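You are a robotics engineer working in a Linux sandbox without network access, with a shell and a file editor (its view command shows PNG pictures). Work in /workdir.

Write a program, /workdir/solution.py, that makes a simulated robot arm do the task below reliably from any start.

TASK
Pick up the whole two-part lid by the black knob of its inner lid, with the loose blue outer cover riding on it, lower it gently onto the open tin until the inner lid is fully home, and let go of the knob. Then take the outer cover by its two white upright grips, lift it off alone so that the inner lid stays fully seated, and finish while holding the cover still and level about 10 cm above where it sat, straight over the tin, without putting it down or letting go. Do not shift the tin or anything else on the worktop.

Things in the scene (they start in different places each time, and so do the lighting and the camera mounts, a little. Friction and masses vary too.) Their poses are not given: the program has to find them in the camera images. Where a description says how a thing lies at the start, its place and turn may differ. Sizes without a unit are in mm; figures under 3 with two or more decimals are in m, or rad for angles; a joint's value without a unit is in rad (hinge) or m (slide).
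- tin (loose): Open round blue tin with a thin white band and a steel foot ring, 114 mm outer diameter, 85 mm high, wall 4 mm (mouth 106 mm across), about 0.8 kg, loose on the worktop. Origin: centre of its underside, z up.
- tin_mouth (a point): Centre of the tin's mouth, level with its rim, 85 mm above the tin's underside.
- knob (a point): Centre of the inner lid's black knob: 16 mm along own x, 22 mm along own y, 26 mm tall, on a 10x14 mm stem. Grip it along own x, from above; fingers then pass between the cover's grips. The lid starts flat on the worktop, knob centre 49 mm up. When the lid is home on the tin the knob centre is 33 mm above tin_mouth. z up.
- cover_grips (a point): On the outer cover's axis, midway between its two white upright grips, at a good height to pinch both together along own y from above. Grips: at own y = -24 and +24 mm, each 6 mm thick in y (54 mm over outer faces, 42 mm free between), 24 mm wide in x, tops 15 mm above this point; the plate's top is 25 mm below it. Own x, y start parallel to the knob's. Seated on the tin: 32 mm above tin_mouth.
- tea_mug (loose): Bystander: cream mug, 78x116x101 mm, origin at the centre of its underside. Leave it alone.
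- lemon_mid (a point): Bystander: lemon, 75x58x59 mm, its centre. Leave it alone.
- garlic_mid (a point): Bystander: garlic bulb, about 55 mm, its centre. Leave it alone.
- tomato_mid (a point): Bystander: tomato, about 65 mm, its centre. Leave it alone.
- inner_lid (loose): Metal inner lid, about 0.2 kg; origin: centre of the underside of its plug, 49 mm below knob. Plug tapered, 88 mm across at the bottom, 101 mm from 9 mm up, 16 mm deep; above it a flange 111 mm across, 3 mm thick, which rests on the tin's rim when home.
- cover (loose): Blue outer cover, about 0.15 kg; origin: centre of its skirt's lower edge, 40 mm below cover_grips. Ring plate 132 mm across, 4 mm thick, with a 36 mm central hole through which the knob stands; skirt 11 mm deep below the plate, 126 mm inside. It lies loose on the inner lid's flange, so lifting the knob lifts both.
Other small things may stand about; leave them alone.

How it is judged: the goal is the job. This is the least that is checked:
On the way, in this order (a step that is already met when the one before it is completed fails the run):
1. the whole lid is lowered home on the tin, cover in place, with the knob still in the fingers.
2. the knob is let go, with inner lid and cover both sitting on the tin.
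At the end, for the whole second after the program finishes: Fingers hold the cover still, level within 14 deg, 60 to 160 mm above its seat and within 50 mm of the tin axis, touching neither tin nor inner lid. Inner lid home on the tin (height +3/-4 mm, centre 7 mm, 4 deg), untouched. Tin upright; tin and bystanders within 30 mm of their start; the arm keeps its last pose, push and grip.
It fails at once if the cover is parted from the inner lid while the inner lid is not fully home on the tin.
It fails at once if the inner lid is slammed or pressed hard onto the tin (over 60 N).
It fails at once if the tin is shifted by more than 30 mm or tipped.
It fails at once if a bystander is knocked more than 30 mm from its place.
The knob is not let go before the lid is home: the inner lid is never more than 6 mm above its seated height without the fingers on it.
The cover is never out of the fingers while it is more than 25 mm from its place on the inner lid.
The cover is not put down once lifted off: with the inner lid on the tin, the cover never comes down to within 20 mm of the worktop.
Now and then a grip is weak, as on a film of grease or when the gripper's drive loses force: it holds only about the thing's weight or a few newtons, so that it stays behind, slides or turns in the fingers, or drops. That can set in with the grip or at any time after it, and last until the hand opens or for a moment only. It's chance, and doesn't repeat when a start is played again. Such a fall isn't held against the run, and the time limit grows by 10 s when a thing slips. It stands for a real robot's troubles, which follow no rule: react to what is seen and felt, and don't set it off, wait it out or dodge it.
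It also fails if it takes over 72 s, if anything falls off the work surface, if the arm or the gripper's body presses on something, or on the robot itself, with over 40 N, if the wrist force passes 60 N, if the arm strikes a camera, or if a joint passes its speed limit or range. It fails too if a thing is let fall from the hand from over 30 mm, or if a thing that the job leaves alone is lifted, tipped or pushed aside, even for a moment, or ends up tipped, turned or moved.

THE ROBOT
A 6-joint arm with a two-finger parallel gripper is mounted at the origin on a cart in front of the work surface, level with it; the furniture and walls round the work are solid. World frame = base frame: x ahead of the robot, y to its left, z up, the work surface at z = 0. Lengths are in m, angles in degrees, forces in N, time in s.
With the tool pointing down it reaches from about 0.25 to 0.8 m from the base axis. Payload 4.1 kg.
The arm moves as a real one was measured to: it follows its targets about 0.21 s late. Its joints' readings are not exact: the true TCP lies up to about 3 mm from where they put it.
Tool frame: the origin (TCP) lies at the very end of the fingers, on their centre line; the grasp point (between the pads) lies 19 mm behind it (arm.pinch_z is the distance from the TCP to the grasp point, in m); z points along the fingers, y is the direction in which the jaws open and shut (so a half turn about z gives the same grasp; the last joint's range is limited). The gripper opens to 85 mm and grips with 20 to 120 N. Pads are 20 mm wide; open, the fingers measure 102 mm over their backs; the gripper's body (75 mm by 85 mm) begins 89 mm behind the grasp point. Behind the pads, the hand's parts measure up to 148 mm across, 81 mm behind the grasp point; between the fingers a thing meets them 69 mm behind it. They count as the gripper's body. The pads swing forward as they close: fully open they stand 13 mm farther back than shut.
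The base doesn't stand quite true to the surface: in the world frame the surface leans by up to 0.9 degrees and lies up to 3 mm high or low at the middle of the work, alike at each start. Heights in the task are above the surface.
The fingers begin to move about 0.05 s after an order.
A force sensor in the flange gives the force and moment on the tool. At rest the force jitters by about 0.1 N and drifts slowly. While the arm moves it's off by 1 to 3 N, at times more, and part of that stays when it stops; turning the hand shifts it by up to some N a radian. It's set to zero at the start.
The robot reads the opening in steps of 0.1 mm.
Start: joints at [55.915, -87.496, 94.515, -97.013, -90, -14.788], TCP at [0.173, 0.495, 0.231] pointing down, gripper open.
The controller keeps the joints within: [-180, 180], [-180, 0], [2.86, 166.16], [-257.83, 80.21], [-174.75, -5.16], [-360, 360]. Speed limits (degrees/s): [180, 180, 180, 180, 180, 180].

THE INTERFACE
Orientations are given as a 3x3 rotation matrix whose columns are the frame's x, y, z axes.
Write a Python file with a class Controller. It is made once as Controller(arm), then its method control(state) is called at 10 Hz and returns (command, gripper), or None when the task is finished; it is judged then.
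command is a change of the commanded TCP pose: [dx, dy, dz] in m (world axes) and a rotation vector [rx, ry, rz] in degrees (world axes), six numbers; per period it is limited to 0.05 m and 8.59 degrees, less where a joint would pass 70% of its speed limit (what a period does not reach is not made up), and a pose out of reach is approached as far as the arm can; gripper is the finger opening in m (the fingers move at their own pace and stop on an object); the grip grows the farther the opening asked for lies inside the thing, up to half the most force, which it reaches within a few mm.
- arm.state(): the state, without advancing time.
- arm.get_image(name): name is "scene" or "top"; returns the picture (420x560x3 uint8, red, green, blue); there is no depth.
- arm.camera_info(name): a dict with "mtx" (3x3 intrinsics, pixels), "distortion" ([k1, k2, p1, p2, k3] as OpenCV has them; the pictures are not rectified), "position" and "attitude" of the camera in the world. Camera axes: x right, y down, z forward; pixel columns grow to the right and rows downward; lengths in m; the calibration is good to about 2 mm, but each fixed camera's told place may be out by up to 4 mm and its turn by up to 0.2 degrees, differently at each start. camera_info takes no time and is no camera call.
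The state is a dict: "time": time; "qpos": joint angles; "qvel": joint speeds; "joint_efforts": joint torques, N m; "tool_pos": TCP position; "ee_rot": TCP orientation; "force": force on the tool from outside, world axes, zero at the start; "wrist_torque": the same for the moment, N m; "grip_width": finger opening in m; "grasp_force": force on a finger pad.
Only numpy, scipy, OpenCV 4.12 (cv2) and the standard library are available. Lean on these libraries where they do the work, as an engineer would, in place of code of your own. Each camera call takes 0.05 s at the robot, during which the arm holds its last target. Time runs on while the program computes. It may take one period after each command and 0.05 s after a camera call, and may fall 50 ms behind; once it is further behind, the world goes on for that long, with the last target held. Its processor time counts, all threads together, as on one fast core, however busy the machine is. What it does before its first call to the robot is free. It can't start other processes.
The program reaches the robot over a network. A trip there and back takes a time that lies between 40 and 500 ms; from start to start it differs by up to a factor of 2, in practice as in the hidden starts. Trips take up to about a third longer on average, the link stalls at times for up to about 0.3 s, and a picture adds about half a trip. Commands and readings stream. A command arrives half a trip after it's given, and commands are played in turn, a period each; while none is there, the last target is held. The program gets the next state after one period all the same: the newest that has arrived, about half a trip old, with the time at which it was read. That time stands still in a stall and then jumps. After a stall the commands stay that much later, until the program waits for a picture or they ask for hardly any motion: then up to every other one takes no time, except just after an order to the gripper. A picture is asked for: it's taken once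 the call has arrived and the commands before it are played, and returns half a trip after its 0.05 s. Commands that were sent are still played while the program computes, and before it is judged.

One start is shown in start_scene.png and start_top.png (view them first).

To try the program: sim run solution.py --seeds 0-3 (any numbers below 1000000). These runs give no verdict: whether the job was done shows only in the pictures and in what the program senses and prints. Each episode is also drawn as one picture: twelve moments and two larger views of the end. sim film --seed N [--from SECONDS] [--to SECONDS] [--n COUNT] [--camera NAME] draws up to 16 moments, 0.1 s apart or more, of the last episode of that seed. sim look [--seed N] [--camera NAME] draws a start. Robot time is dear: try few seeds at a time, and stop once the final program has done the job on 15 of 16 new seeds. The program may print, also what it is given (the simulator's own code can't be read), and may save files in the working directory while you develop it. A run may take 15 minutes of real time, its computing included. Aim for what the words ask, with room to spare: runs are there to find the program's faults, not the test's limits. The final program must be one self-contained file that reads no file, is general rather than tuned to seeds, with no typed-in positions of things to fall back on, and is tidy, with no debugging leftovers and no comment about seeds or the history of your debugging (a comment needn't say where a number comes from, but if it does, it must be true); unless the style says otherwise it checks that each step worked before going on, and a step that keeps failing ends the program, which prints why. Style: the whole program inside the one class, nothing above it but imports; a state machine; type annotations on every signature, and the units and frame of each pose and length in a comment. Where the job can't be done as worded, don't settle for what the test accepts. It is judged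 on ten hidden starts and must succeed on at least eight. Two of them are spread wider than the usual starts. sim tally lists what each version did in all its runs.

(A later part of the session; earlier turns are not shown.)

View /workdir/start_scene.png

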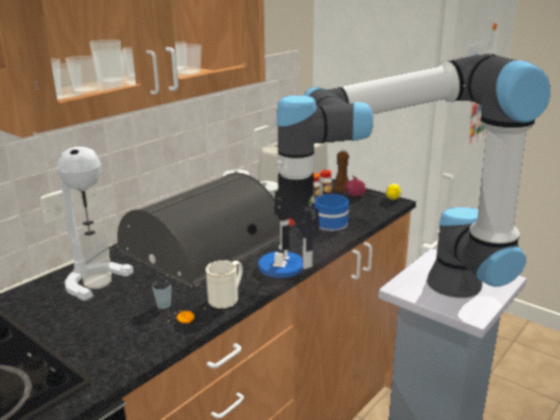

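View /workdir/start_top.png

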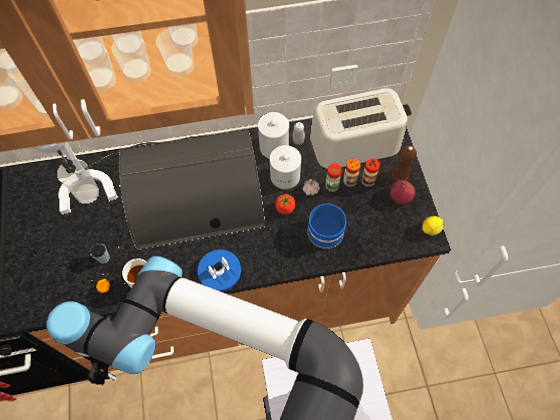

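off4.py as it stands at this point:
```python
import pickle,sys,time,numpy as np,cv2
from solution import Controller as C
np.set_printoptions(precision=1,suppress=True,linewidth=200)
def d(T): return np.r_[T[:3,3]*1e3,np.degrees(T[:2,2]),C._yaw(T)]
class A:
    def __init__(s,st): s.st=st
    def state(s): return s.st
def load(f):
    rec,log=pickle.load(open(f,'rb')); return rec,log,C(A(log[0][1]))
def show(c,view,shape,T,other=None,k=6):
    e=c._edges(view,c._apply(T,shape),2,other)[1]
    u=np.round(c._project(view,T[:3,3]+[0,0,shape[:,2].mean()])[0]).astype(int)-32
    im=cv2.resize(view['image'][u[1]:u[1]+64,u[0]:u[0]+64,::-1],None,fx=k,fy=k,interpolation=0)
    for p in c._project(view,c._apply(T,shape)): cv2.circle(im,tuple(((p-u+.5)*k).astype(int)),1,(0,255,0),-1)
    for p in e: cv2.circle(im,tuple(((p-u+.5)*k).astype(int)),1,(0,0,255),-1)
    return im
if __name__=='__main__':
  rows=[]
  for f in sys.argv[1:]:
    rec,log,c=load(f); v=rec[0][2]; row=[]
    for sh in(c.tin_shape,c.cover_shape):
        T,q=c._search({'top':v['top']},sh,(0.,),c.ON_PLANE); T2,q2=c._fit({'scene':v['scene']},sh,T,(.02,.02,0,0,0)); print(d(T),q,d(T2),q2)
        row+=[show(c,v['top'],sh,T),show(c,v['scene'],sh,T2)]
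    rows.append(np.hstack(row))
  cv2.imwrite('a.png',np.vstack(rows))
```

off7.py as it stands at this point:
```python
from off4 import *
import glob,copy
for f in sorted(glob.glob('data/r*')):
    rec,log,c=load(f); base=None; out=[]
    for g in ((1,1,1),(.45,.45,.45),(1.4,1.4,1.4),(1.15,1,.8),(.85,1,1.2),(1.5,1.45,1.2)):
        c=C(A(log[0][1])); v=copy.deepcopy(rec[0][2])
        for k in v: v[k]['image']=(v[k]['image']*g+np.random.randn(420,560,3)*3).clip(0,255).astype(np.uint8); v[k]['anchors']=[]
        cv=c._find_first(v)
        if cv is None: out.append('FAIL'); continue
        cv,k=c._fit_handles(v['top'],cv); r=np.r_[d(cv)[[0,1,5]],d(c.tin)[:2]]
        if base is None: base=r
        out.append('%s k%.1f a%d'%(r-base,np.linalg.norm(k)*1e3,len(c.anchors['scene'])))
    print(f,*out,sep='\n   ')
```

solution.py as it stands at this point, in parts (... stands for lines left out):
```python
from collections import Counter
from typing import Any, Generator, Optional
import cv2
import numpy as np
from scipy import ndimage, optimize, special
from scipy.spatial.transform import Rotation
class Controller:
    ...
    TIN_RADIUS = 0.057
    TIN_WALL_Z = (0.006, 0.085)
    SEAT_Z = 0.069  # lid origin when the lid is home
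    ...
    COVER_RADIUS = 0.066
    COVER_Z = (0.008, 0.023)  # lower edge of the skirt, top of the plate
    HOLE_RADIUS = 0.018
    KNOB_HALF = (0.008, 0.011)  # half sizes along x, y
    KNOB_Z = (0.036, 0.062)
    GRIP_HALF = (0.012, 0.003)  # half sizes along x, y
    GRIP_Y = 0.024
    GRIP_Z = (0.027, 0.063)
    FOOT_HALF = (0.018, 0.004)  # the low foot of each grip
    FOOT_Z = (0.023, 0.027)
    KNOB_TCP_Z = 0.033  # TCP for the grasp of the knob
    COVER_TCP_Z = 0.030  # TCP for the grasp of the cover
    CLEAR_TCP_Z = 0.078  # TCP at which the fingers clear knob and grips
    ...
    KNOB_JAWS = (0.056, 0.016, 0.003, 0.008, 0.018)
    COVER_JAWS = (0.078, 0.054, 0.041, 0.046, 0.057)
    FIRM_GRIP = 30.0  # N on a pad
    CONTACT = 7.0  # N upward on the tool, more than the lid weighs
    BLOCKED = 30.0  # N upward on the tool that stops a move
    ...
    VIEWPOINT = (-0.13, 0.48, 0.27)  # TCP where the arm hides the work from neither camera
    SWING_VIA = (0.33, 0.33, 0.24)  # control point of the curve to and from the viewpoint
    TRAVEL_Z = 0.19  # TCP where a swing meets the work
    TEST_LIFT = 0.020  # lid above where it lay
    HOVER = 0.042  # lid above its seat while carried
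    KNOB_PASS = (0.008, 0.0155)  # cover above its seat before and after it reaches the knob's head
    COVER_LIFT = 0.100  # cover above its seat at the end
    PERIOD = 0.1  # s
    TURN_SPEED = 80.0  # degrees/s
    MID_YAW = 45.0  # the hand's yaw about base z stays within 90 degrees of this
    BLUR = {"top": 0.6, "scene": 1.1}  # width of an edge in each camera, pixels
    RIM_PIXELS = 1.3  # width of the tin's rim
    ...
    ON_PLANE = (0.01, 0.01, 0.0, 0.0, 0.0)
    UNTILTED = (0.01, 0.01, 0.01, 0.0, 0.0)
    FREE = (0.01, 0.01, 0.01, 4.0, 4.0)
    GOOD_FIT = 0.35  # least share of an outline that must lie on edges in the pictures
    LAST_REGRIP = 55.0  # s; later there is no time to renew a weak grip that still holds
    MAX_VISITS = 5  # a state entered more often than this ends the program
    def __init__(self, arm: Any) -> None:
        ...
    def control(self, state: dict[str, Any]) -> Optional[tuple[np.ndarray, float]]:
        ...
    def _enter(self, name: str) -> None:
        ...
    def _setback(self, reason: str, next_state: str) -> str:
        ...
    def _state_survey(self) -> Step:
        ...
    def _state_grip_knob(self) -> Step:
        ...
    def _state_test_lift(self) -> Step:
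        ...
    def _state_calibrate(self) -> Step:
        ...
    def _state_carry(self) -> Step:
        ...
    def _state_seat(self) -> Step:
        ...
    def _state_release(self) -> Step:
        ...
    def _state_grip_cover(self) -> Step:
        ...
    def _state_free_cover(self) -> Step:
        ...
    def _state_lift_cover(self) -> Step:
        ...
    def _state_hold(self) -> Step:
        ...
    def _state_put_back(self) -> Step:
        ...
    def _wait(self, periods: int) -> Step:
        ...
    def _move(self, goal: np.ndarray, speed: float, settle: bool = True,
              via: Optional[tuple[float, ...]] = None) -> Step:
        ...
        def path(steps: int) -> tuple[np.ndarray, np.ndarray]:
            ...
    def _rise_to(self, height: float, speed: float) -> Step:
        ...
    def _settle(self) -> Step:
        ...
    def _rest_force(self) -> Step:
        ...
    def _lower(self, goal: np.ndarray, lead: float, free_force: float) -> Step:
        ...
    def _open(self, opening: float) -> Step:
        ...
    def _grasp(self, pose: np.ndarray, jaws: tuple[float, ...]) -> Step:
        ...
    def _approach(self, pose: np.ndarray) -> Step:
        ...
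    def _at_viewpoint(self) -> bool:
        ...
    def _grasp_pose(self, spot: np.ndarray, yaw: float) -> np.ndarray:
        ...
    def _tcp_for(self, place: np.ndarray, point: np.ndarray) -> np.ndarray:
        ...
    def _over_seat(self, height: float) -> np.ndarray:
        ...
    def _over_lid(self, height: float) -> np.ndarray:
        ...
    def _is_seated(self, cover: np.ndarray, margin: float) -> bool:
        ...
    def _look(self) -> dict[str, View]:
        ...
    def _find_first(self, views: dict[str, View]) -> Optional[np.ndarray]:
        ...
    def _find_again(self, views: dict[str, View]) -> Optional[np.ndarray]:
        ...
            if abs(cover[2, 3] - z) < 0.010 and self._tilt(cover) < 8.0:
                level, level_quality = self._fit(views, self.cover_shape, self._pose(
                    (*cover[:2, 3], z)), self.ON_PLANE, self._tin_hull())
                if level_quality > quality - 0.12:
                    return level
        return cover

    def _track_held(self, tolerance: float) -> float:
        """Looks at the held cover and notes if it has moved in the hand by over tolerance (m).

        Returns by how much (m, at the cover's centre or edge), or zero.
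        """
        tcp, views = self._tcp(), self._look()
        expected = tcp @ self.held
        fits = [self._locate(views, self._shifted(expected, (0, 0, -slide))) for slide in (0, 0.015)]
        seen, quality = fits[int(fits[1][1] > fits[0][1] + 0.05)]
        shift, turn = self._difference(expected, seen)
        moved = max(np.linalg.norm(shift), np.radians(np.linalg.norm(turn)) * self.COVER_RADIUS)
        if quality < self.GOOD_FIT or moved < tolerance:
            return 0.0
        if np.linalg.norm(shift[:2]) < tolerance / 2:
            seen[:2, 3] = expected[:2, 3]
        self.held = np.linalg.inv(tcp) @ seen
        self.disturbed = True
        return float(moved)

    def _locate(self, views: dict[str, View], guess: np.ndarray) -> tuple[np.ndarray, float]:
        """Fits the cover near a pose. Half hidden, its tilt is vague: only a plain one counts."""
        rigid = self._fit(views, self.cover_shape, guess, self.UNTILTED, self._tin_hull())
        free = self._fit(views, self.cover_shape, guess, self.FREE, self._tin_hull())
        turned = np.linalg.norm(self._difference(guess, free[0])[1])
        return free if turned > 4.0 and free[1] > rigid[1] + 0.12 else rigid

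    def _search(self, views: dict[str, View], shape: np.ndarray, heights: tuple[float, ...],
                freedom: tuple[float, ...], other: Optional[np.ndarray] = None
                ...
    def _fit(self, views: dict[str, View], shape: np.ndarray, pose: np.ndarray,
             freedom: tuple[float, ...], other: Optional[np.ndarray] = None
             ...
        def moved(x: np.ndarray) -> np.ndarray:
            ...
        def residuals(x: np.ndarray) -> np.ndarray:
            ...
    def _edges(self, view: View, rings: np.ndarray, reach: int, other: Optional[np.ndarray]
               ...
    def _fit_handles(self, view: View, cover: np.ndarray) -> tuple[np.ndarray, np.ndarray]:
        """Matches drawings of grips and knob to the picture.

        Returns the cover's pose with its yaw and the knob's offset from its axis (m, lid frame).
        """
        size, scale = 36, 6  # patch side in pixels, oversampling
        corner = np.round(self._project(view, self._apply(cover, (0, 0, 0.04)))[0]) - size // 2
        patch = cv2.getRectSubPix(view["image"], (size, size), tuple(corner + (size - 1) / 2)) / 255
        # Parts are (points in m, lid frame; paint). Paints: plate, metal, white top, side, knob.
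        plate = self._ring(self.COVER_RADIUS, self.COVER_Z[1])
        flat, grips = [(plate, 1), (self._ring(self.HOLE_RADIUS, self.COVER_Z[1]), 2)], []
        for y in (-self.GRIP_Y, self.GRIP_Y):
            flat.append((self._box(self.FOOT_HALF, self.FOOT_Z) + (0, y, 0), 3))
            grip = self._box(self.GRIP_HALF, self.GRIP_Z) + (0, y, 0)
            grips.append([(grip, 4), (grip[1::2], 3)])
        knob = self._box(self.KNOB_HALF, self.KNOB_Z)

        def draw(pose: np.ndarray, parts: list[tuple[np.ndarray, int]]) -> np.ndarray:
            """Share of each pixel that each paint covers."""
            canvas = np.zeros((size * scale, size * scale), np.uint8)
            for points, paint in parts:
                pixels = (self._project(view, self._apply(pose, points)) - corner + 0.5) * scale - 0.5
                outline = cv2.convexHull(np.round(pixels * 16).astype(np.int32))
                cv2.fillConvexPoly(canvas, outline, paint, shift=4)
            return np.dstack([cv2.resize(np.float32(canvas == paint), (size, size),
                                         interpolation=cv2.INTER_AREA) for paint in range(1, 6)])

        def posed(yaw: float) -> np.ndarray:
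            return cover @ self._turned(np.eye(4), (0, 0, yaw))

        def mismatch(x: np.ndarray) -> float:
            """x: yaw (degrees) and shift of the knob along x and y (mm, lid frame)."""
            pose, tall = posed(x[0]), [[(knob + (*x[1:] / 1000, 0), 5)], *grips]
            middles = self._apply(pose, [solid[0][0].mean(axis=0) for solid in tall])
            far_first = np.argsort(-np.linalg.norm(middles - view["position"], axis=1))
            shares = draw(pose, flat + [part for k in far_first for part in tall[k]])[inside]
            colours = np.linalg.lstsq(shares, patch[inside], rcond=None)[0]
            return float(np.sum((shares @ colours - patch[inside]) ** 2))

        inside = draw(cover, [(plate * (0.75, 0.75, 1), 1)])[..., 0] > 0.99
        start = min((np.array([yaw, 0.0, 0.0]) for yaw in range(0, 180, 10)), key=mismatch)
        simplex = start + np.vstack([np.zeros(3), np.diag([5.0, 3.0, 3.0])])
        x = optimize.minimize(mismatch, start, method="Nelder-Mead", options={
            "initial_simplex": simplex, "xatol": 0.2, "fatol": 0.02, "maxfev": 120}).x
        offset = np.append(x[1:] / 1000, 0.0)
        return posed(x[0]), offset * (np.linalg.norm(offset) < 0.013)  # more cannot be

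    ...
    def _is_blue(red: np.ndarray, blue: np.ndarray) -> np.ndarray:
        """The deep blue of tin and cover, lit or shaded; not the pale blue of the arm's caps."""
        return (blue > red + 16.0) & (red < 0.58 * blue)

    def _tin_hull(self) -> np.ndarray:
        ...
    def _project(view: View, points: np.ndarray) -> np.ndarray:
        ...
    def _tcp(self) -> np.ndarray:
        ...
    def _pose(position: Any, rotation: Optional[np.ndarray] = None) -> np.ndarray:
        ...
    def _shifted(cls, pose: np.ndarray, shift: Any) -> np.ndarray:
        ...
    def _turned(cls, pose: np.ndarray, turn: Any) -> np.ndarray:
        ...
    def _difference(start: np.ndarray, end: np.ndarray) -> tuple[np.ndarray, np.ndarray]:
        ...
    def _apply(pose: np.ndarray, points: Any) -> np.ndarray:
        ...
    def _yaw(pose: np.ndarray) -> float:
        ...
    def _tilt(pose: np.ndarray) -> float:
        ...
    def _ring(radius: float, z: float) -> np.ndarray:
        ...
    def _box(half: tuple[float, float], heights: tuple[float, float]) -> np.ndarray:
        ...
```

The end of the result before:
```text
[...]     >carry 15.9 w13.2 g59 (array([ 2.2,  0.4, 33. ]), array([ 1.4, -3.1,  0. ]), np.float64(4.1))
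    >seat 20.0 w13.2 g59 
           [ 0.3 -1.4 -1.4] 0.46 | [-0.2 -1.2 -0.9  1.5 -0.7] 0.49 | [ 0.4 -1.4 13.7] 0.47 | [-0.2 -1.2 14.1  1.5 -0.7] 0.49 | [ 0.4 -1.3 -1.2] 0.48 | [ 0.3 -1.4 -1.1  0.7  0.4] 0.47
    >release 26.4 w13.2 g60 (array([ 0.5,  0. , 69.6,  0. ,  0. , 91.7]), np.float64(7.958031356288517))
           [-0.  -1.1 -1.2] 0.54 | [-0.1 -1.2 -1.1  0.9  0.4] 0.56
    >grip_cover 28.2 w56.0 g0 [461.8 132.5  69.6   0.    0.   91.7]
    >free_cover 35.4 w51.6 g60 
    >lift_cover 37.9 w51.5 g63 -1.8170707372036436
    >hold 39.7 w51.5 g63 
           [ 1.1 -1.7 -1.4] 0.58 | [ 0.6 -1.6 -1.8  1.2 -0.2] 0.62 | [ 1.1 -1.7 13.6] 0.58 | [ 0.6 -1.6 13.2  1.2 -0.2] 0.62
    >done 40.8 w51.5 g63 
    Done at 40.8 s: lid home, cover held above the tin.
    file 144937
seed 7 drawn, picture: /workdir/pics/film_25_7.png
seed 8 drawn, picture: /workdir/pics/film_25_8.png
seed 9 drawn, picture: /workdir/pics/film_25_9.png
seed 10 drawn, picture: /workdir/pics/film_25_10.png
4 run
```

```bash
cd /workdir; cat > off9.py <<'E'
from off4 import *
import glob,os
ims=[]
for f in sorted(glob.glob('data/r*'),key=os.path.getmtime)[-6:]:
    rec,log,c=load(f); s,st,v,tin,held=rec[-1]; c.tin=tin
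    v0=rec[0][2]; o=[]
    for k in v0:
        v0[k]['position']=v[k]['position']; v0[k]['anchors']=v[k]['anchors']
        u=c._project(v[k],tin[:3,3]+[[0,0,.03]]+.057*np.r_[(v[k]['position']-tin[:3,3])[:2],0]/np.linalg.norm((v[k]['position']-tin[:3,3])[:2]))[0].round().astype(int); o.append(v0[k]['image'][u[1],u[0]])
    hull=c._apply(c._shifted(tin,(0,0,.069)),c.cover_shape)
    r=[x for x in rec if x[0]=='release'][-1]
    t0=c._fit(v0,c.tin_shape,tin,c.ON_PLANE,hull)[0]; t1=c._fit(r[2],c.tin_shape,tin,c.ON_PLANE,hull)[0]
    F=np.array([l[1]['force'] for l in log if l[0]=='seat']); G=np.array([l[1]['force'][2] for l in log if l[0]=='free_cover'])
    Z=np.array([l[2][2,3] for l in log if l[0]=='free_cover']); k=np.where(np.diff(Z)>1e-5)[0]; k=k[np.argmax(np.diff(k))+1]
    print(f,o,'tin moved',(d(t1)-d(t0))[:2],'seat dF max',np.abs(F[10:]-F[10]).max(0),'hook',round(G[k-3:k+1].mean()-G[-4:].mean(),2))
E
python off9.py
```

View /workdir/pics/film_25_8.png

```bash
cd /workdir; sed -n 1,470p solution.py; awk 'length>100' solution.py
```

```text
data/r148780.pkl [array([28, 44, 80], dtype=uint8), array([ 53,  83, 136], dtype=uint8)] tin moved [ 2.1 -1.5] seat dF max [ 3.4  1.1 16.3] hook 0.28
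Traceback (most recent call last):
  File "/workdir/off9.py", line 11, in <module>
    r=[x for x in rec if x[0]=='release'][-1]
      ~~~~~~~~~~~~~~~~~~~~~~~~~~~~~~~~~~~^^^^
IndexError: list index out of range
```

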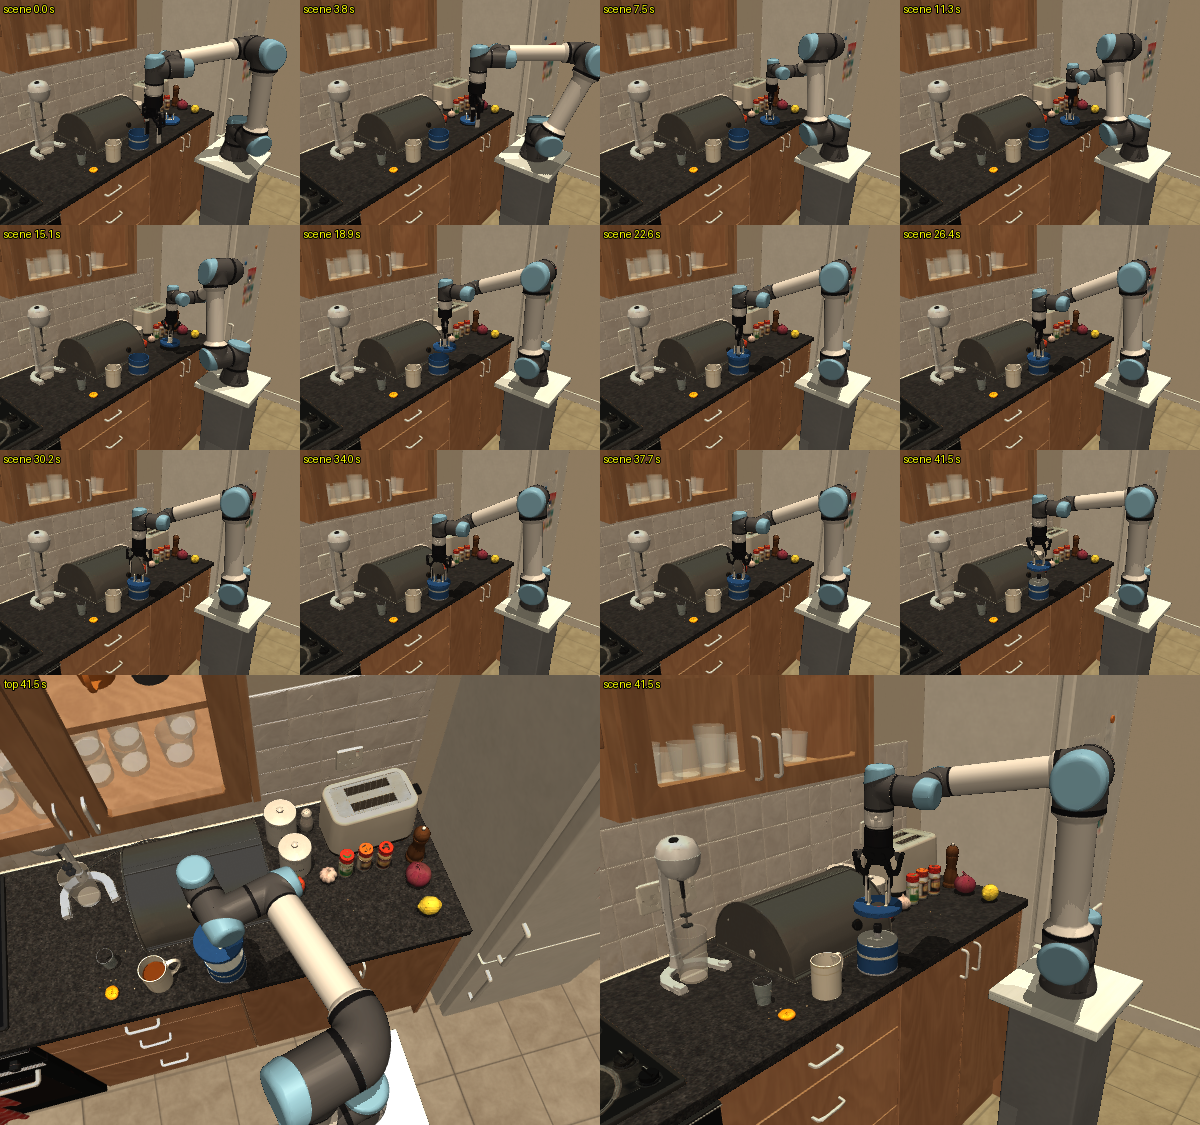

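```text
from collections import Counter
from typing import Any, Generator, Optional

import cv2
import numpy as np
from scipy import ndimage, optimize, special
from scipy.spatial.transform import Rotation


class Controller:
    """Seats a two-part lid on a tin by its knob, then lifts the outer cover off alone.

    A state machine. Each state is a generator method that yields once per control period and
    returns the name of the next state:

        survey -> grip_knob -> test_lift -> calibrate -> carry -> seat -> release
               -> grip_cover -> free_cover -> lift_cover -> hold -> done

    A grip that is weak or slides leads to put_back, one that is lost leads to survey.

    Units: m, N, s and degrees unless noted. A pose is a 4x4 matrix, in the base frame unless
    noted. The lid frame has its origin under the centre of the plug, z up and x across the knob.
    The cover is described in the lid frame it has when it rides centred on the inner lid.
    """

    Step = Generator[None, None, Any]  # yields once per control period, then returns a result
    View = dict[str, Any]  # camera_info plus "image", "blur" and "anchors"

    # Tin: m, tin frame (origin under its centre). The blue wall starts above the foot ring.
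    TIN_RADIUS = 0.057
    TIN_WALL_Z = (0.006, 0.085)
    SEAT_Z = 0.069  # lid origin when the lid is home
    # Lid and cover: m, lid frame.
    COVER_RADIUS = 0.066
    COVER_Z = (0.008, 0.023)  # lower edge of the skirt, top of the plate
    HOLE_RADIUS = 0.018
    KNOB_HALF = (0.008, 0.011)  # half sizes along x, y
    KNOB_Z = (0.036, 0.062)
    GRIP_HALF = (0.012, 0.003)  # half sizes along x, y
    GRIP_Y = 0.024
    GRIP_Z = (0.027, 0.063)
    FOOT_HALF = (0.018, 0.004)  # the low foot of each grip
    FOOT_Z = (0.023, 0.027)
    KNOB_TCP_Z = 0.033  # TCP for the grasp of the knob
    COVER_TCP_Z = 0.030  # TCP for the grasp of the cover
    CLEAR_TCP_Z = 0.078  # TCP at which the fingers clear knob and grips

    # Finger openings, m: to approach, at first touch, to squeeze, least and most for a good grip.
    KNOB_JAWS = (0.056, 0.016, 0.003, 0.008, 0.018)
    COVER_JAWS = (0.078, 0.054, 0.041, 0.046, 0.057)
    FIRM_GRIP = 30.0  # N on a pad
    CONTACT = 7.0  # N upward on the tool, more than the lid weighs
    BLOCKED = 30.0  # N upward on the tool that stops a move

    # Heights and places: m, base frame.
    VIEWPOINT = (-0.13, 0.48, 0.27)  # TCP where the arm hides the work from neither camera
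    SWING_VIA = (0.33, 0.33, 0.24)  # control point of the curve to and from the viewpoint
    TRAVEL_Z = 0.19  # TCP where a swing meets the work
    TEST_LIFT = 0.020  # lid above where it lay
    HOVER = 0.042  # lid above its seat while carried
    KNOB_PASS = (0.008, 0.0155)  # cover above its seat before and after it reaches the knob's head
    COVER_LIFT = 0.100  # cover above its seat at the end

    PERIOD = 0.1  # s
    TURN_SPEED = 80.0  # degrees/s
    MID_YAW = 45.0  # the hand's yaw about base z stays within 90 degrees of this
    BLUR = {"top": 0.6, "scene": 1.1}  # width of an edge in each camera, pixels
    RIM_PIXELS = 1.3  # width of the tin's rim
    # Scale of each freedom in an outline fit: base x, y, z (m), tilt about x, y (degrees).
    ON_PLANE = (0.01, 0.01, 0.0, 0.0, 0.0)
    UNTILTED = (0.01, 0.01, 0.01, 0.0, 0.0)
    FREE = (0.01, 0.01, 0.01, 4.0, 4.0)
    GOOD_FIT = 0.35  # least share of an outline that must lie on edges in the pictures
    LAST_REGRIP = 55.0  # s; later there is no time to renew a weak grip that still holds
    MAX_VISITS = 5  # a state entered more often than this ends the program

    def __init__(self, arm: Any) -> None:
        self.arm = arm
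        self.state = arm.state()
        self.target = self._tcp()  # commanded TCP pose
        self.jaws = 0.085  # commanded opening, m
        self.view_pose = self._pose(self.VIEWPOINT, self.target[:3, :3])

        self.tin_shape = np.vstack([self._ring(self.TIN_RADIUS, z) for z in self.TIN_WALL_Z])
        self.cover_shape = np.vstack([self._ring(self.COVER_RADIUS, z) for z in self.COVER_Z])
        self.camera_shift = np.zeros(3)  # added to both cameras' told places, m, base axes
        # Per camera: places (m, base) and the further shift that makes it agree there with "top".
        self.anchors: dict[str, list] = {name: [] for name in self.BLUR}
        self.calibrated = False

        self.tin: Optional[np.ndarray] = None  # pose of the tin
        self.cover = np.eye(4)  # pose of the cover where it last rested
        self.knob_offset = np.zeros(3)  # knob's axis from the cover's, m, lid frame
        self.lid_home: Optional[np.ndarray] = None  # origin of the seated inner lid, m, base
        self.held = np.eye(4)  # pose of the cover in the tool frame
        self.lost_below: Optional[float] = None  # opening that means the hand is empty, m
        self.empty_force = 0.0  # vertical force reading with the hand empty, N
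        self.grasp_yaw = 0.0  # the hand's yaw about base z at the grasp, degrees
        self.knob_misses = 0
        self.disturbed = False  # the cover may have moved on the inner lid since the last survey

        self.trouble = "none"
        self.visits: Counter = Counter()
        self.phase = "survey"
        self.routine: Optional[Controller.Step] = None
        self._enter("survey")

    # ---------------------------------------------------------------- state machine

    def control(self, state: dict[str, Any]) -> Optional[tuple[np.ndarray, float]]:
        """Runs the current state for one period and returns the change of the target pose."""
        self.state = state
        before = self.target
        if self.lost_below is not None and state["grip_width"] < self.lost_below:
            self.lost_below = None
            self._enter(self._setback("the load slipped out of the fingers", "survey"))
        while self.routine is not None:
            try:
                next(self.routine)
            except StopIteration as end:
                self._enter(end.value)
            except RuntimeError as error:
                self.target = self._tcp()  # stop pushing, and start the state again from here
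                self._enter(self._setback(str(error), self.phase))
            else:
                return np.concatenate(self._difference(before, self.target)), self.jaws
        return None

    def _enter(self, name: str) -> None:
        self.phase = name
        self.visits[name] += 1
        if name == "done":
            print(f"Done at {self.state['time']:.1f} s: lid home, cover held above the tin.")
            self.routine = None
        elif self.visits[name] > self.MAX_VISITS:
            print(f"Giving up at {self.state['time']:.1f} s: {self.trouble}.")
            self.routine = None
        else:
            self.routine = getattr(self, f"_state_{name}")()

    def _setback(self, reason: str, next_state: str) -> str:
        self.trouble = reason
        print(f"{self.state['time']:.1f} s: {reason}; next: {next_state}")
        return next_state

    # ---------------------------------------------------------------- states

    def _state_survey(self) -> Step:
        """Takes the empty hand out of the cameras' way and finds tin, cover and knob."""
        if self.tin is None or self._at_viewpoint():
            yield from self._move(self.view_pose, 0.45)
        else:
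            yield from self._rise_to(self.TRAVEL_Z, 0.25)
            yield from self._move(self.view_pose, 0.45, via=self.SWING_VIA)
        self.empty_force = self.state["force"][2]
        views = self._look()
        cover = self._find_first(views) if self.tin is None else self._find_again(views)
        if cover is None:
            return self._setback("the tin and the lid were not both found", "survey")
        self.cover, self.knob_offset = self._fit_handles(views["top"], cover)
        self.disturbed = False
        if self.lid_home is None:
            if np.linalg.norm(self.knob_offset) < 0.003:  # within the fit's noise
                self.knob_offset = np.zeros(3)
            return "grip_knob"
        if self._is_seated(self.cover, 0.003):
            knob = self._apply(self.cover, self.knob_offset)
            self.lid_home[:2] = (knob[:2] + self.tin[:2, 3]) / 2
        return "grip_cover"

    def _state_grip_knob(self) -> Step:
        """Grips the knob along its x, with the fingers between the cover's grips."""
        # After a miss, try to either side: a finger may have met the edge of a grip.
        sidestep = 0.0 if self.calibrated else (0.0, 0.008, -0.008)[self.knob_misses % 3]
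        spot = self.knob_offset + (0, sidestep, self.KNOB_TCP_Z)  # m, lid frame
        if not (yield from self._grasp(self._grasp_pose(spot, 90.0), self.KNOB_JAWS)):
            self.knob_misses += 1
            return self._setback("the fingers did not close on the knob", "survey")
        return "test_lift"

    def _state_test_lift(self) -> Step:
        """Lifts the lid a little and checks by its weight that it came along."""
        yield from self._move(self._shifted(self.target, (0, 0, self.TEST_LIFT)), 0.05)
        weight = self.empty_force - (yield from self._rest_force())
        if weight < 1.5 or self.state["grasp_force"] < self.FIRM_GRIP:
            return self._setback("the grip on the knob is weak", "put_back")
        if not self.calibrated:
            return "calibrate"
        # A lid taken from askew on the tin settles as it is lifted, and has no good place there.
        if self._track_held(0.006) and self.cover[2, 3] < self.TEST_LIFT:
            return self._setback("the knob slid in the fingers", "put_back")
        return "carry"

    def _state_calibrate(self) -> Step:
        """Turns the lid a quarter turn to tell its offset in the hand from the cameras' error."""
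        turn = -90.0 if self._yaw(self.target) > self.MID_YAW else 90.0
        rows, offsets = [], []
        for angle in (0.0, turn):
            if angle:
                yield from self._move(self._turned(self.target, (0, 0, angle)), 0.05)
            tcp, views = self._tcp(), self._look()
            expected = tcp @ self.held
            seen, quality = self._locate(views, expected)
            if (quality < self.GOOD_FIT or abs(seen[2, 3] - expected[2, 3]) > 0.005
                    or self._tilt(seen) > 5.0):
                return self._setback("the lid is not seen where it was held", "put_back")
            seen, _ = self._fit(views, self.cover_shape, expected, self.ON_PLANE, self._tin_hull())
            rows.append(np.hstack([tcp[:2, :2], -np.eye(2)]))
            offsets.append(seen[:2, 3] - tcp[:2, 3])
        # Cover in the tool frame (x, y), then the correction to what is seen (base x, y); m.
        solution = np.linalg.solve(np.vstack(rows), np.concatenate(offsets))
        if np.abs(solution).max() > 0.018:
            return self._setback("the two views of the held lid disagree", "put_back")
        self.held[:2, 3] = solution[:2]
        correction = np.append(solution[2:], 0.0)
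        self.camera_shift = self.camera_shift + correction
        self.tin = self._shifted(self.tin, correction)
        self.cover = self._shifted(self.cover, correction)
        self.calibrated = True
        return "carry"

    def _state_carry(self) -> Step:
        """Raises the lid above the rim's height and brings it over the tin."""
        hover = self._over_seat(self.HOVER)
        yield from self._rise_to(hover[2, 3], 0.15)
        yield from self._move(hover, 0.25)
        return "seat"

    def _state_seat(self) -> Step:
        """Lowers the lid by feel, then checks its height by touch and in the pictures."""
        self._track_held(0.003 if self.visits["seat"] > self.visits["carry"] else 0.006)
        # No lower without feeling: from here the fingers would clear a lid that fell home.
        yield from self._move(self._over_seat(0.031), 0.05)
        hanging = yield from self._rest_force()
        for height, lead in ((0.003, 0.003), (-0.006, 0.0012)):  # m
            touched = yield from self._lower(self._over_seat(height), lead, hanging)
            if touched:
                break
        felt = self._tcp() @ self.held
        felt_home = touched and self._is_seated(felt, 0.0035)
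        seen, quality = self._locate(self._look(), felt)
        # Touch is the finer gauge, unless the knob has slid; then the pictures must decide alone.
        if quality >= self.GOOD_FIT:
            home = self._is_seated(seen, 0.007 if felt_home else 0.003)
        else:
            home = felt_home
        if not home:
            self.disturbed = True
            yield from self._move(self._shifted(self.target, (0, 0, 0.031)), 0.05)
            return self._setback("the lid did not go home", "seat")
        place = (*felt[:2, 3], felt[2, 3] if felt_home else self.SEAT_Z)
        self.cover = self._turned(self._pose(place), (0, 0, self._yaw(felt)))
        return "release"

    def _state_release(self) -> Step:
        """Lets go of the knob, rises clear of it and checks that the lid stayed seated."""
        yield from self._open(self.KNOB_JAWS[0])
        yield from self._rise_to(self.cover[2, 3] + self.CLEAR_TCP_Z, 0.12)
        yield from self._settle()
        seen, quality = self._locate(self._look(), self.cover)
        if quality >= self.GOOD_FIT and not self._is_seated(seen, 0.006):
            return self._setback("the lid is not home after letting go", "survey")
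        self.lid_home = self._apply(self.cover, self.knob_offset)
        return "survey" if self.disturbed else "grip_cover"

    def _state_grip_cover(self) -> Step:
        """Pinches both of the cover's grips from outside."""
        pose = self._grasp_pose(np.array([0, 0, self.COVER_TCP_Z]), 0.0)
        if not (yield from self._grasp(pose, self.COVER_JAWS)):
            return self._setback("the fingers did not close on the cover's grips", "survey")
        return "free_cover"

    def _state_free_cover(self) -> Step:
        """Centres the cover's hole on the knob and checks by weight that it has not hooked it."""
        offset = self.cover[:3, 3] - self.lid_home
        if np.linalg.norm(offset[:2]) > self.HOLE_RADIUS or offset[2] > self.KNOB_PASS[1]:
            return "lift_cover"
        yield from self._move(self._over_lid(max(offset[2], 0.0) + 0.003), 0.03, settle=False)
        forces = []
        for height in self.KNOB_PASS:
            yield from self._move(self._over_lid(max(height, offset[2])), 0.04)
            forces.append((yield from self._rest_force()))
        if forces[0] - forces[1] > 1.2:
            self.disturbed = True
            return self._setback("the cover drags the inner lid along", "put_back")
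        if self.state["grasp_force"] < self.FIRM_GRIP:
            return self._setback("the grip on the cover is weak", "put_back")
        return "lift_cover"

    def _state_lift_cover(self) -> Step:
        """Lifts the cover straight up, then holds it level on the tin's axis."""
        goal = self._over_lid(self.COVER_LIFT)
        yield from self._rise_to(goal[2, 3], 0.10)
        yield from self._move(goal, 0.08)
        return "hold"

    def _state_hold(self) -> Step:
        """Finishes if the cover is firmly held and is seen to stay put in the fingers."""
        yield from self._wait(4)
        slid = self._track_held(0.007)
        weak = self.state["grasp_force"] < self.FIRM_GRIP
        if slid > 0.014 or (weak and (slid or self.state["time"] < self.LAST_REGRIP)):
            return self._setback("the cover is not held firmly", "put_back")
        if slid > 0:
            return self._setback("the cover moved in the fingers", "lift_cover")
        yield from self._wait(2)  # fresh readings, should the cover have dropped meanwhile
        return "done"

    def _state_put_back(self) -> Step:
        """Sets the load down by feel, opens the hand, and grips anew if it lies as expected."""
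        if self.lid_home is None:
            floor = self._shifted(self.target, (0, 0, -self.TEST_LIFT))
            rest_z, jaws, regrip = self.cover[2, 3], self.KNOB_JAWS, "grip_knob"
        else:
            floor = self._over_lid(0.0)
            rest_z, jaws, regrip = self.lid_home[2], self.COVER_JAWS, "grip_cover"
            if self.target[2, 3] > floor[2, 3] + 0.05:
                yield from self._move(self._over_lid(0.05), 0.10)
        self.lost_below = None
        yield from self._lower(floor, 0.003, (yield from self._rest_force()))
        expected = self._tcp() @ self.held
        expected[2, 3] = rest_z
        still_held = self.state["grip_width"] > jaws[3]
        yield from self._open(jaws[0])
        seen, quality = self._locate(self._look(), expected)
        shift, _ = self._difference(expected, seen)
        if (self.disturbed or not still_held or quality < self.GOOD_FIT
                or self._tilt(seen) > 3.0 or np.linalg.norm(shift) > (0.005 if self.calibrated else 0.012)):
            return "survey"
        self.cover = expected
        return regrip

    # ---------------------------------------------------------------- motion

    def _wait(self, periods: int) -> Step:
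        for _ in range(periods):
            yield

    def _move(self, goal: np.ndarray, speed: float, settle: bool = True,
              via: Optional[tuple[float, ...]] = None) -> Step:
        """Moves the TCP smoothly to a pose; speed is the peak, m/s.

        The path is straight, or a Bezier curve with the control point via (m, base frame).
        """
        start = self.target
        shift, turn = self._difference(start, goal)
        bend = np.zeros(3) if via is None else via - (start[:3, 3] + shift / 2)

        def path(steps: int) -> tuple[np.ndarray, np.ndarray]:
            """Shifts (m) and turns (degrees) from the start at even times."""
            t = np.linspace(0, 1, steps + 1)[:, None]
            share = t * t * (3 - 2 * t)
            return share * shift + 2 * share * (1 - share) * bend, share * turn

        rates = [np.linalg.norm(np.diff(part, axis=0), axis=1).max() * 50 for part in path(50)]
        duration = max(rates[0] / speed, rates[1] / self.TURN_SPEED)
        shifts, turns = path(int(duration / self.PERIOD) + 1)
        for step_shift, step_turn in zip(shifts[1:], turns[1:]):
            self.target = self._turned(self._shifted(start, step_shift), step_turn)
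            yield
            if shift[2] < 0 and self.state["force"][2] > self.BLOCKED:
                raise RuntimeError("the hand is blocked")
        if settle:
            yield from self._settle()

    def _rise_to(self, height: float, speed: float) -> Step:
        """Moves the TCP straight up to a height (m, base frame) at speed (m/s), if it is lower."""
        rise = height - self.target[2, 3]
        if rise > 0:
            yield from self._move(self._shifted(self.target, (0, 0, rise)), speed, settle=False)

    def _settle(self) -> Step:
        """Waits until the arm stands at its target."""
        yield from self._wait(2)
        for _ in range(20):
            shift, turn = self._difference(self._tcp(), self.target)
            if (np.linalg.norm(shift) < 0.0018 and np.linalg.norm(turn) < 0.5
                    and np.abs(self.state["qvel"]).max() < 0.7):
                return
            if self.state["force"][2] > self.BLOCKED:
                break
            yield
        raise RuntimeError("the arm does not reach its target")

    def _rest_force(self) -> Step:
        """Returns the mean vertical force over a few periods, N."""
        samples = []
        for _ in range(4):
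            yield
            samples.append(self.state["force"][2])
        return float(np.mean(samples))

    def _lower(self, goal: np.ndarray, lead: float, free_force: float) -> Step:
        """Descends along a line to a pose; returns whether a contact stopped it first.

        The target never runs more than lead (m) below the measured TCP, which bounds the
        contact force however late the readings are. free_force (N) is the reading in free air.
        """
        shift = goal[:3, 3] - self.target[:3, 3]
        if shift[2] > -1e-4:
            return False
        up = shift / shift[2]  # travel per unit of height
        for _ in range(200):
            height = self.state["tool_pos"][2]
            if self.state["force"][2] - free_force > self.CONTACT:
                self.target = self._shifted(self.target, up * (height - 0.0006 - self.target[2, 3]))
                yield from self._wait(3)
                if (yield from self._rest_force()) - free_force > 0.6 * self.CONTACT:
                    return True
            elif self.target[2, 3] < goal[2, 3] + 1e-6:
                if height < goal[2, 3] + 0.001:
                    return False
            else:
                wanted = max(height - lead, self.target[2, 3] - 0.4 * lead, goal[2, 3])
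                self.target = self._shifted(self.target, up * min(wanted - self.target[2, 3], 0.0))
            yield
        raise RuntimeError("the arm does not descend")

    def _open(self, opening: float) -> Step:
        self.lost_below = None
        self.jaws = opening
        for _ in range(30):
            yield
            if self.state["grip_width"] > opening - 0.002:
                return
        raise RuntimeError("the fingers do not open")

    def _grasp(self, pose: np.ndarray, jaws: tuple[float, ...]) -> Step:
        """Goes to a TCP pose and closes; returns whether the fingers hold the right width."""
        opening, touch, squeeze, least, most = jaws
        self.jaws = opening
        shift, turn = self._difference(self.target, pose)
        if np.linalg.norm(shift) > 0.025 or np.linalg.norm(turn) > 5.0:
            if not (yield from self._approach(pose)):
                return False
        yield from self._move(pose, 0.06)
        self.empty_force = yield from self._rest_force()
        for attempt in range(2):
            if attempt:
                print(f"{self.state['time']:.1f} s: the grip feels weak; closing again")
                yield from self._open(touch + 0.020)
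            # Close slowly, as the first finger to touch slides the thing to the middle.
            for width in np.arange(touch + 0.020, squeeze, -0.003):
                self.jaws = float(width)
                yield
            self.jaws = squeeze
            for _ in range(8):
                yield
                if self.state["grasp_force"] > self.FIRM_GRIP:
                    break
            yield from self._wait(2)
            if not least < self.state["grip_width"] < most:
                yield from self._open(opening)
                return False
            if self.state["grasp_force"] > self.FIRM_GRIP:
                break
        self.lost_below = least
        self.held = np.linalg.inv(pose) @ self.cover
        self.grasp_yaw = self._yaw(pose)
        return True

    def _approach(self, pose: np.ndarray) -> Step:
        """Comes down towards a grasp pose; returns whether the fingers got past the tops freely."""
        above = pose @ self._pose((0, 0, self.KNOB_TCP_Z - self.CLEAR_TCP_Z))
        if self._at_viewpoint():
            high = self._shifted(above, (0, 0, self.TRAVEL_Z - above[2, 3]))
            yield from self._move(high, 0.45, settle=False, via=self.SWING_VIA)
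        else:
            yield from self._rise_to(above[2, 3], 0.12)
            yield from self._move(above, 0.20, settle=False)
                or self._tilt(seen) > 3.0 or np.linalg.norm(shift) > (0.005 if self.calibrated else 0.012)):
        poses, qualities = zip(*(self._search(top, shape, (0.0,), self.ON_PLANE) for shape in shapes))
        fits = [self._locate(views, self._shifted(expected, (0, 0, -slide))) for slide in (0, 0.015)]
            misses = [np.sum((pixels - self._project(view, self._apply(change, points))) * normals, 1)
                pixels = (self._project(view, self._apply(pose, points)) - corner + 0.5) * scale - 0.5
```

```bash
cd /workdir; python - <<'E'
s=open('solution.py').read()
def rep(a,b):
    global s
    assert s.count(a)==1,a
    s=s.replace(a,b)
def between(a,b,new):
    global s
    i=s.index(a); j=s.index(b,i); s=s[:i]+new+s[j:]
between("        yield from self._wait(4)\n        slid",'            return self._setback("the cover is not held firmly"','''        heights = []
        for _ in range(2):
            yield from self._wait(3)
            views = self._look()
            heights.append(self._locate(views, self._tcp() @ self.held)[0][2, 3])
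        creeping = heights[0] - heights[1] > 0.002
        slid = self._track_held(views, 0.007)
        weak = self.state["grasp_force"] < self.FIRM_GRIP
        if creeping or slid > 0.014 or (weak and (slid or self.state["time"] < self.LAST_REGRIP)):
''')
rep("self._track_held(0.006)","self._track_held(self._look(), 0.006)")
rep('''        self._track_held(0.003 if self.visits["seat"] > self.visits["carry"] else 0.006)
        # No lower without feeling: from here the fingers would clear a lid that fell home.
''','''        retrying = self.visits["seat"] > self.visits["carry"]
        self._track_held(self._look(), 0.003 if retrying else 0.006)
        # Down to this height the fingers still clear the knob of a lid that has fallen home.
''')
between("        self.lost_below = None\n        yield from self._lower(floor",'            return "survey"\n        self.cover = expected','''        yield from self._lower(floor, 0.003, (yield from self._rest_force()))
        expected = self._tcp() @ self.held
        if self.lid_home is not None and expected[2, 3] > rest_z + 0.02:
            return self._setback("the cover does not go back over the knob", "lift_cover")
        expected[2, 3] = rest_z
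        yield from self._open(jaws[0])
        seen, quality = self._locate(self._look(), expected)
        miss = np.linalg.norm(seen[:3, 3] - expected[:3, 3])
        if (self.disturbed or quality < self.GOOD_FIT or self._tilt(seen) > 3.0
                or miss > (0.005 if self.calibrated else 0.012)):
''')
rep("def _track_held(self, tolerance: float)","def _track_held(self, views: dict[str, View], tolerance: float)")
rep("Looks at the held cover and notes if it has moved","Notes if the held cover is seen to have moved")
rep('''        tcp, views = self._tcp(), self._look()
        expected = tcp @ self.held
        fits = [self._locate(views, self._shifted(expected, (0, 0, -slide))) for slide in (0, 0.015)]
''','''        tcp = self._tcp()
        expected = tcp @ self.held
        fits = [self._locate(views, self._shifted(expected, (0, 0, -drop))) for drop in (0, 0.015)]
''')
rep('''        poses, qualities = zip(*(self._search(top, shape, (0.0,), self.ON_PLANE) for shape in shapes))
''','''        poses, qualities = zip(*(self._search(top, shape, (0.0,), self.ON_PLANE)
                                 for shape in shapes))
''')
rep('''            misses = [np.sum((pixels - self._project(view, self._apply(change, points))) * normals, 1)
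                      for view, (points, pixels, normals, _) in zip(views.values(), edges)]
''','''            misses = [
                np.sum((pixels - self._project(view, self._apply(change, points))) * normals, 1)
                for view, (points, pixels, normals, _) in zip(views.values(), edges)]
''')
rep('''                pixels = (self._project(view, self._apply(pose, points)) - corner + 0.5) * scale - 0.5
                outline = cv2.convexHull(np.round(pixels * 16).astype(np.int32))
''','''                pixels = self._project(view, self._apply(pose, points)) - corner
                outline = cv2.convexHull(np.round(((pixels + 0.5) * scale - 0.5) * 16).astype("i4"))
''')
rep("  # more cannot be","  # beyond the play: a misfit")
rep("Half hidden, its tilt is vague: only a plain one counts.","Its tilt is changed only if that fits clearly better.")
rep("(red < 0.58 * blue)","(red < 0.62 * blue)")
rep("# Heights and places: m, base frame.","# Places of the hand and heights of its load: m, base frame.")
open('solution.py','w').write(s)
E
sed -i 's/\[-6:\]/[-4:]/' off9.py; python off9.py; python off7.py | grep -c FAIL; awk 'length>100' solution.py; sed -n '470,$p' solution.py | head -150
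```

```bash
cd /workdir; cat > wrap2.txt <<'E'
INJECT=[]
Mid=Controller
class Controller(Mid):
    faked=set()
    def control(s,st):
        # pretend the drive has lost force, once in each of these states
        if s.cur in('test_lift','hold') and s.cur not in s.faked: s.fake=s.cur
        if getattr(s,'fake',None):
            if s.cur==s.fake: st=dict(st,grasp_force=10.)
            else: s.faked=s.faked|{s.fake}; s.fake=None
        return super().control(st)
E
cat solution.py wrap.txt wrap2.txt > dev.py; sim run dev.py --seeds 11
```

```text
data/r144937.pkl [array([ 33,  67, 117], dtype=uint8), array([ 53,  89, 142], dtype=uint8)] tin moved [ 0.1 -0. ] seat dF max [ 3.6  0.5 15.8] hook 0.65
data/r158654.pkl [array([15, 38, 70], dtype=uint8), array([ 49,  80, 126], dtype=uint8)] tin moved [-0.1  0.3] seat dF max [ 1.6  1.2 14.5] hook -0.28
data/r161154.pkl [array([17, 38, 71], dtype=uint8), array([ 29,  74, 127], dtype=uint8)] tin moved [0.2 0.1] seat dF max [ 2.7  2.1 15.3] hook -0.05
data/r131590.pkl [array([19, 40, 73], dtype=uint8), array([ 50,  75, 121], dtype=uint8)] tin moved [-0.3 -0.1] seat dF max [ 2.   0.7 13.8] hook 0.16
2
        above = pose @ self._pose((0, 0, self.KNOB_TCP_Z - self.CLEAR_TCP_Z))
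        if self._at_viewpoint():
            high = self._shifted(above, (0, 0, self.TRAVEL_Z - above[2, 3]))
            yield from self._move(high, 0.45, settle=False, via=self.SWING_VIA)
        else:
            yield from self._rise_to(above[2, 3], 0.12)
            yield from self._move(above, 0.20, settle=False)
        # Feel the way while the fingertips pass the tops of knob and grips.
        yield from self._move(pose @ self._pose((0, 0, -0.033)), 0.18, settle=False)
        if (yield from self._lower(pose @ self._pose((0, 0, -0.018)), 0.003, self.empty_force)):
            yield from self._move(above, 0.05)
            return False
        return True

    def _at_viewpoint(self) -> bool:
        return bool(np.linalg.norm(self.target[:3, 3] - self.VIEWPOINT) < 0.1)

    def _grasp_pose(self, spot: np.ndarray, yaw: float) -> np.ndarray:
        """TCP pose pointing down at a spot (m, lid frame), turned by yaw from the cover's x."""
        pose = self.cover @ self._pose(spot, Rotation.from_euler(
            "xz", (180.0, yaw), degrees=True).as_matrix())
        if abs(self._yaw(pose) - self.MID_YAW) > 90.0:
            pose = pose @ np.diag([-1.0, -1.0, 1.0, 1.0])
        return pose

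    def _tcp_for(self, place: np.ndarray, point: np.ndarray) -> np.ndarray:
        """TCP pose that holds the cover level with a point (m, lid frame) at a place (m, base).

        The yaw is that of the grasp, so that the lid keeps the lean of the worktop.
        """
        yaw = self._yaw(self.target @ self.held) + self.grasp_yaw - self._yaw(self.target)
        cover = self._turned(self._pose(place), (0, 0, yaw)) @ self._pose(-point)
        return cover @ np.linalg.inv(self.held)

    def _over_seat(self, height: float) -> np.ndarray:
        """TCP pose that holds the inner lid a height (m) above its seat."""
        return self._tcp_for(self.tin[:3, 3] + (0, 0, self.SEAT_Z + height), self.knob_offset)

    def _over_lid(self, height: float) -> np.ndarray:
        """TCP pose that holds the cover a height (m) above its place on the seated inner lid."""
        return self._tcp_for(self.lid_home + (0, 0, height), np.zeros(3))

    def _is_seated(self, cover: np.ndarray, margin: float) -> bool:
        """Whether a cover pose puts the inner lid in the tin, less than margin (m) above home."""
        offset = self._apply(cover, self.knob_offset) - self.tin[:3, 3] - (0, 0, self.SEAT_Z)
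        return bool(np.linalg.norm(offset[:2]) < 0.009 and -0.009 < offset[2] < margin
                    and self._tilt(cover) < 5.0)

    # ---------------------------------------------------------------- perception

    def _look(self) -> dict[str, View]:
        views = {}
        for name, blur in self.BLUR.items():
            view = dict(self.arm.camera_info(name), image=self.arm.get_image(name), blur=blur)
            view["position"] = view["position"] + self.camera_shift
            view["anchors"] = self.anchors[name]
            views[name] = view
        return views

    def _find_first(self, views: dict[str, View]) -> Optional[np.ndarray]:
        """Finds tin and cover on the worktop, makes the cameras agree, returns the cover's pose."""
        top, scene = {"top": views["top"]}, {"scene": views["scene"]}
        shapes = (self.tin_shape, self.cover_shape)
        poses, qualities = zip(*(self._search(top, shape, (0.0,), self.ON_PLANE)
                                 for shape in shapes))
        if min(qualities) < 0.45 or np.linalg.norm(poses[0][:3, 3] - poses[1][:3, 3]) < 0.1:
            return None
        anchors = []
        for k, pose in enumerate(poses):
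            other = self._apply(poses[1 - k], shapes[1 - k])
            seen, quality = self._fit(scene, shapes[k], pose, (0.02, 0.02, 0, 0, 0), other)
            if quality > 0.45:
                ray = pose[:3, 3] - views["scene"]["position"]
                gap = pose[:3, 3] - seen[:3, 3]
                anchors.append((pose[:3, 3], gap - ray * (gap @ ray) / (ray @ ray)))
        if not anchors:
            return None
        # Across the scene camera's view both cameras are equally good: split the difference.
        across = views["scene"]["attitude"][:, 0] * (1, 1, 0)
        self.camera_shift = -0.5 * across * np.mean([gap @ across for _, gap in anchors])
        self.anchors["scene"] = anchors
        views["top"]["position"] = views["top"]["position"] + self.camera_shift
        self.tin = self._shifted(poses[0], self.camera_shift)
        return self._shifted(poses[1], self.camera_shift)

    def _find_again(self, views: dict[str, View]) -> Optional[np.ndarray]:
        """Returns the pose of a cover that may lie anywhere and askew, and updates the tin's."""
        heights = (0.0, 0.035, self.SEAT_Z, self.SEAT_Z + 0.02, self.SEAT_Z + 0.04)
        cover, quality = self._search(views, self.cover_shape, heights, self.FREE, self._tin_hull())
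        if quality < self.GOOD_FIT:
            return None
        hull = self._apply(cover, self.cover_shape)
        tin, tin_quality = self._fit(views, self.tin_shape, self.tin, self.ON_PLANE, hull)
        moved = tin[:3, 3] - self.tin[:3, 3]
        if tin_quality > 0.5 and np.linalg.norm(moved) > 0.001:
            self.tin = tin
            if self.lid_home is not None:
                self.lid_home = self.lid_home + moved
        # Prefer a cover lying flat on the worktop or on the tin if that fits about as well.
        for z in (0.0, self.SEAT_Z):
            if abs(cover[2, 3] - z) < 0.010 and self._tilt(cover) < 8.0:
                level, level_quality = self._fit(views, self.cover_shape, self._pose(
                    (*cover[:2, 3], z)), self.ON_PLANE, self._tin_hull())
                if level_quality > quality - 0.12:
                    return level
        return cover

    def _track_held(self, views: dict[str, View], tolerance: float) -> float:
        """Notes if the held cover is seen to have moved in the hand by over tolerance (m).

        Returns by how much (m, at the cover's centre or edge), or zero.
        """
        tcp = self._tcp()
        expected = tcp @ self.held
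        fits = [self._locate(views, self._shifted(expected, (0, 0, -drop))) for drop in (0, 0.015)]
        seen, quality = fits[int(fits[1][1] > fits[0][1] + 0.05)]
        shift, turn = self._difference(expected, seen)
        moved = max(np.linalg.norm(shift), np.radians(np.linalg.norm(turn)) * self.COVER_RADIUS)
        if quality < self.GOOD_FIT or moved < tolerance:
            return 0.0
        if np.linalg.norm(shift[:2]) < tolerance / 2:
            seen[:2, 3] = expected[:2, 3]
        self.held = np.linalg.inv(tcp) @ seen
        self.disturbed = True
        return float(moved)

    def _locate(self, views: dict[str, View], guess: np.ndarray) -> tuple[np.ndarray, float]:
        """Fits the cover near a pose. Its tilt is changed only if that fits clearly better."""
        rigid = self._fit(views, self.cover_shape, guess, self.UNTILTED, self._tin_hull())
        free = self._fit(views, self.cover_shape, guess, self.FREE, self._tin_hull())
        turned = np.linalg.norm(self._difference(guess, free[0])[1])
        return free if turned > 4.0 and free[1] > rigid[1] + 0.12 else rigid

    def _search(self, views: dict[str, View], shape: np.ndarray, heights: tuple[float, ...],
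                freedom: tuple[float, ...], other: Optional[np.ndarray] = None
                ) -> tuple[np.ndarray, float]:
        """Best fit of a shape to the round blue patches of the top view, from each height (m)."""
        top = views["top"]
        mask = self._is_blue(top["image"][..., 0], top["image"][..., 2])
        mask = ndimage.binary_fill_holes(ndimage.binary_closing(mask, np.ones((5, 5))))
        depth = ndimage.gaussian_filter(ndimage.distance_transform_edt(mask), 1.0)
        peaks = np.argwhere((depth > 11) & (depth == ndimage.maximum_filter(depth, 15)))
        best = (np.eye(4), 0.0)
        for row, column in peaks:
            x, y = cv2.undistortPoints(
                np.array([[[column, row]]], float), top["mtx"], top["distortion"]).ravel()
            ray = top["attitude"] @ (x, y, 1.0)
            for z in heights:
                middle = z + shape[:, 2].mean()
                place = top["position"] + ray * (middle - top["position"][2]) / ray[2]
```

```text
seed 11: ran (64.18 s, 0.75 s of it while the program computed)
  peaks (forces smoothed over 0.04 s; joint_speed as a share of its limit): {'wrist_N': 12.68, 'joint_speed': 0.53}
  printed:
    >survey 0.0 w85.4 g0 
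    >grip_knob 1.7 w85.0 g0 (array([ 497.9, -212.5,    0. ,    0. ,    0. ,   33.7]), array([464.4, 167.4]), array([0., 0., 0.]))
    >test_lift 11.3 w13.2 g59 
    12.8 s: the grip on the knob is weak; next: put_back
    >put_back 12.8 w13.1 g10 
           [-1.4 -1.9 -0.3] 0.68 | [-1.3 -2.3  0.1 -0.3  0.8] 0.70
    >grip_knob 15.8 w54.9 g0 (array([ 497.7, -212.3,    0. ,    0. ,   -0. ,   33.7]), array([464.4, 167.4]), array([0., 0., 0.]))
    >test_lift 18.2 w13.2 g59 
    >calibrate 19.6 w13.1 g59 
           [-1.5 -1.9 -0.6] 0.67 | [-1.6 -2.6  0.1 -0.1  1.6] 0.72 | [-7.9 -1.6 -0.3] 0.68 | [-7.5 -2.   0.1 -0.6  0.7] 0.72
    >carry 22.2 w13.1 g59 (array([-4.3,  0.7, 33. ]), array([ 6.4, -0.3,  0. ]), np.float64(4.0))
    >seat 26.3 w13.1 g59 
           [-0.3 -0.5 -2.5] 0.56 | [-0.8 -0.6 -2.   1.8  0.6] 0.63 | [-0.3 -0.5 12.4] 0.56 | [-0.8 -0.7 13.   1.8  0.7] 0.62 | [-0.8 -0.9 -2.3] 0.63 | [-1.  -1.3 -1.9  1.8  1.1] 0.63
    >release 32.7 w13.1 g60 (array([ 0.4,  0.1, 69.4,  0. ,  0. , 33.7]), np.float64(8.467568283276774))
           [-0.2 -1.1 -1.7] 0.65 | [-0.4 -1.4 -1.9  2.1  1.1] 0.70
    >grip_cover 34.5 w56.0 g0 [469.7 165.9  69.4   0.    0.   33.7]
    >free_cover 41.5 w51.6 g61 
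    >lift_cover 43.8 w51.5 g63 -2.4232435934172565
    >hold 45.6 w51.5 g63 
    46.5 s: the cover is not held firmly; next: put_back
           [ 0.4 -0.7 -3.1] 0.68 | [ 0.1 -0.5 -3.4  0.8 -0.4] 0.69 | [ 0.4 -0.7 -3.1] 0.68 | [ 0.1 -0.5 -3.3  0.8 -0.4] 0.68 | [ 0.4 -0.7 -3.1] 0.68 | [ 0.1 -0.5 -3.3  0.8 -0.4] 0.68 | [ 0.4 -0.7 11.9] 0.68 | [ 0.1 -0.5 11.6  0.8 -0.4] 0.68
    >put_back 46.5 w51.5 g10 
           [-0.8 -0.8 -2.6] 0.53 | [-1.2 -0.7 -1.7  1.7 -0.1] 0.54
    >grip_cover 54.9 w78.0 g0 [469.6 165.9  69.4   0.    0.   33.7]
    >free_cover 57.4 w51.6 g61 
    >lift_cover 59.7 w51.5 g63 -1.7530895355907963
    >hold 61.4 w51.5 g63 
           [ 0.4 -0.6 -3.1] 0.67 | [ 0.2 -0.4 -3.4  0.7 -0.5] 0.68 | [ 0.3 -0.6 -3.1] 0.67 | [ 0.1 -0.4 -3.3  0.6 -0.5] 0.66 | [ 0.3 -0.6 -3.1] 0.67 | [ 0.1 -0.4 -3.3  0.6 -0.5] 0.66 | [ 0.3 -0.6 11.9] 0.67 | [ 0.1 -0.4 11.7  0.6 -0.6] 0.66
    >done 62.8 w51.5 g63 
    Done at 62.8 s: lid home, cover held above the tin.
    file 155819
seed 11 drawn, picture: /workdir/pics/film_26_11.png
1 run
```

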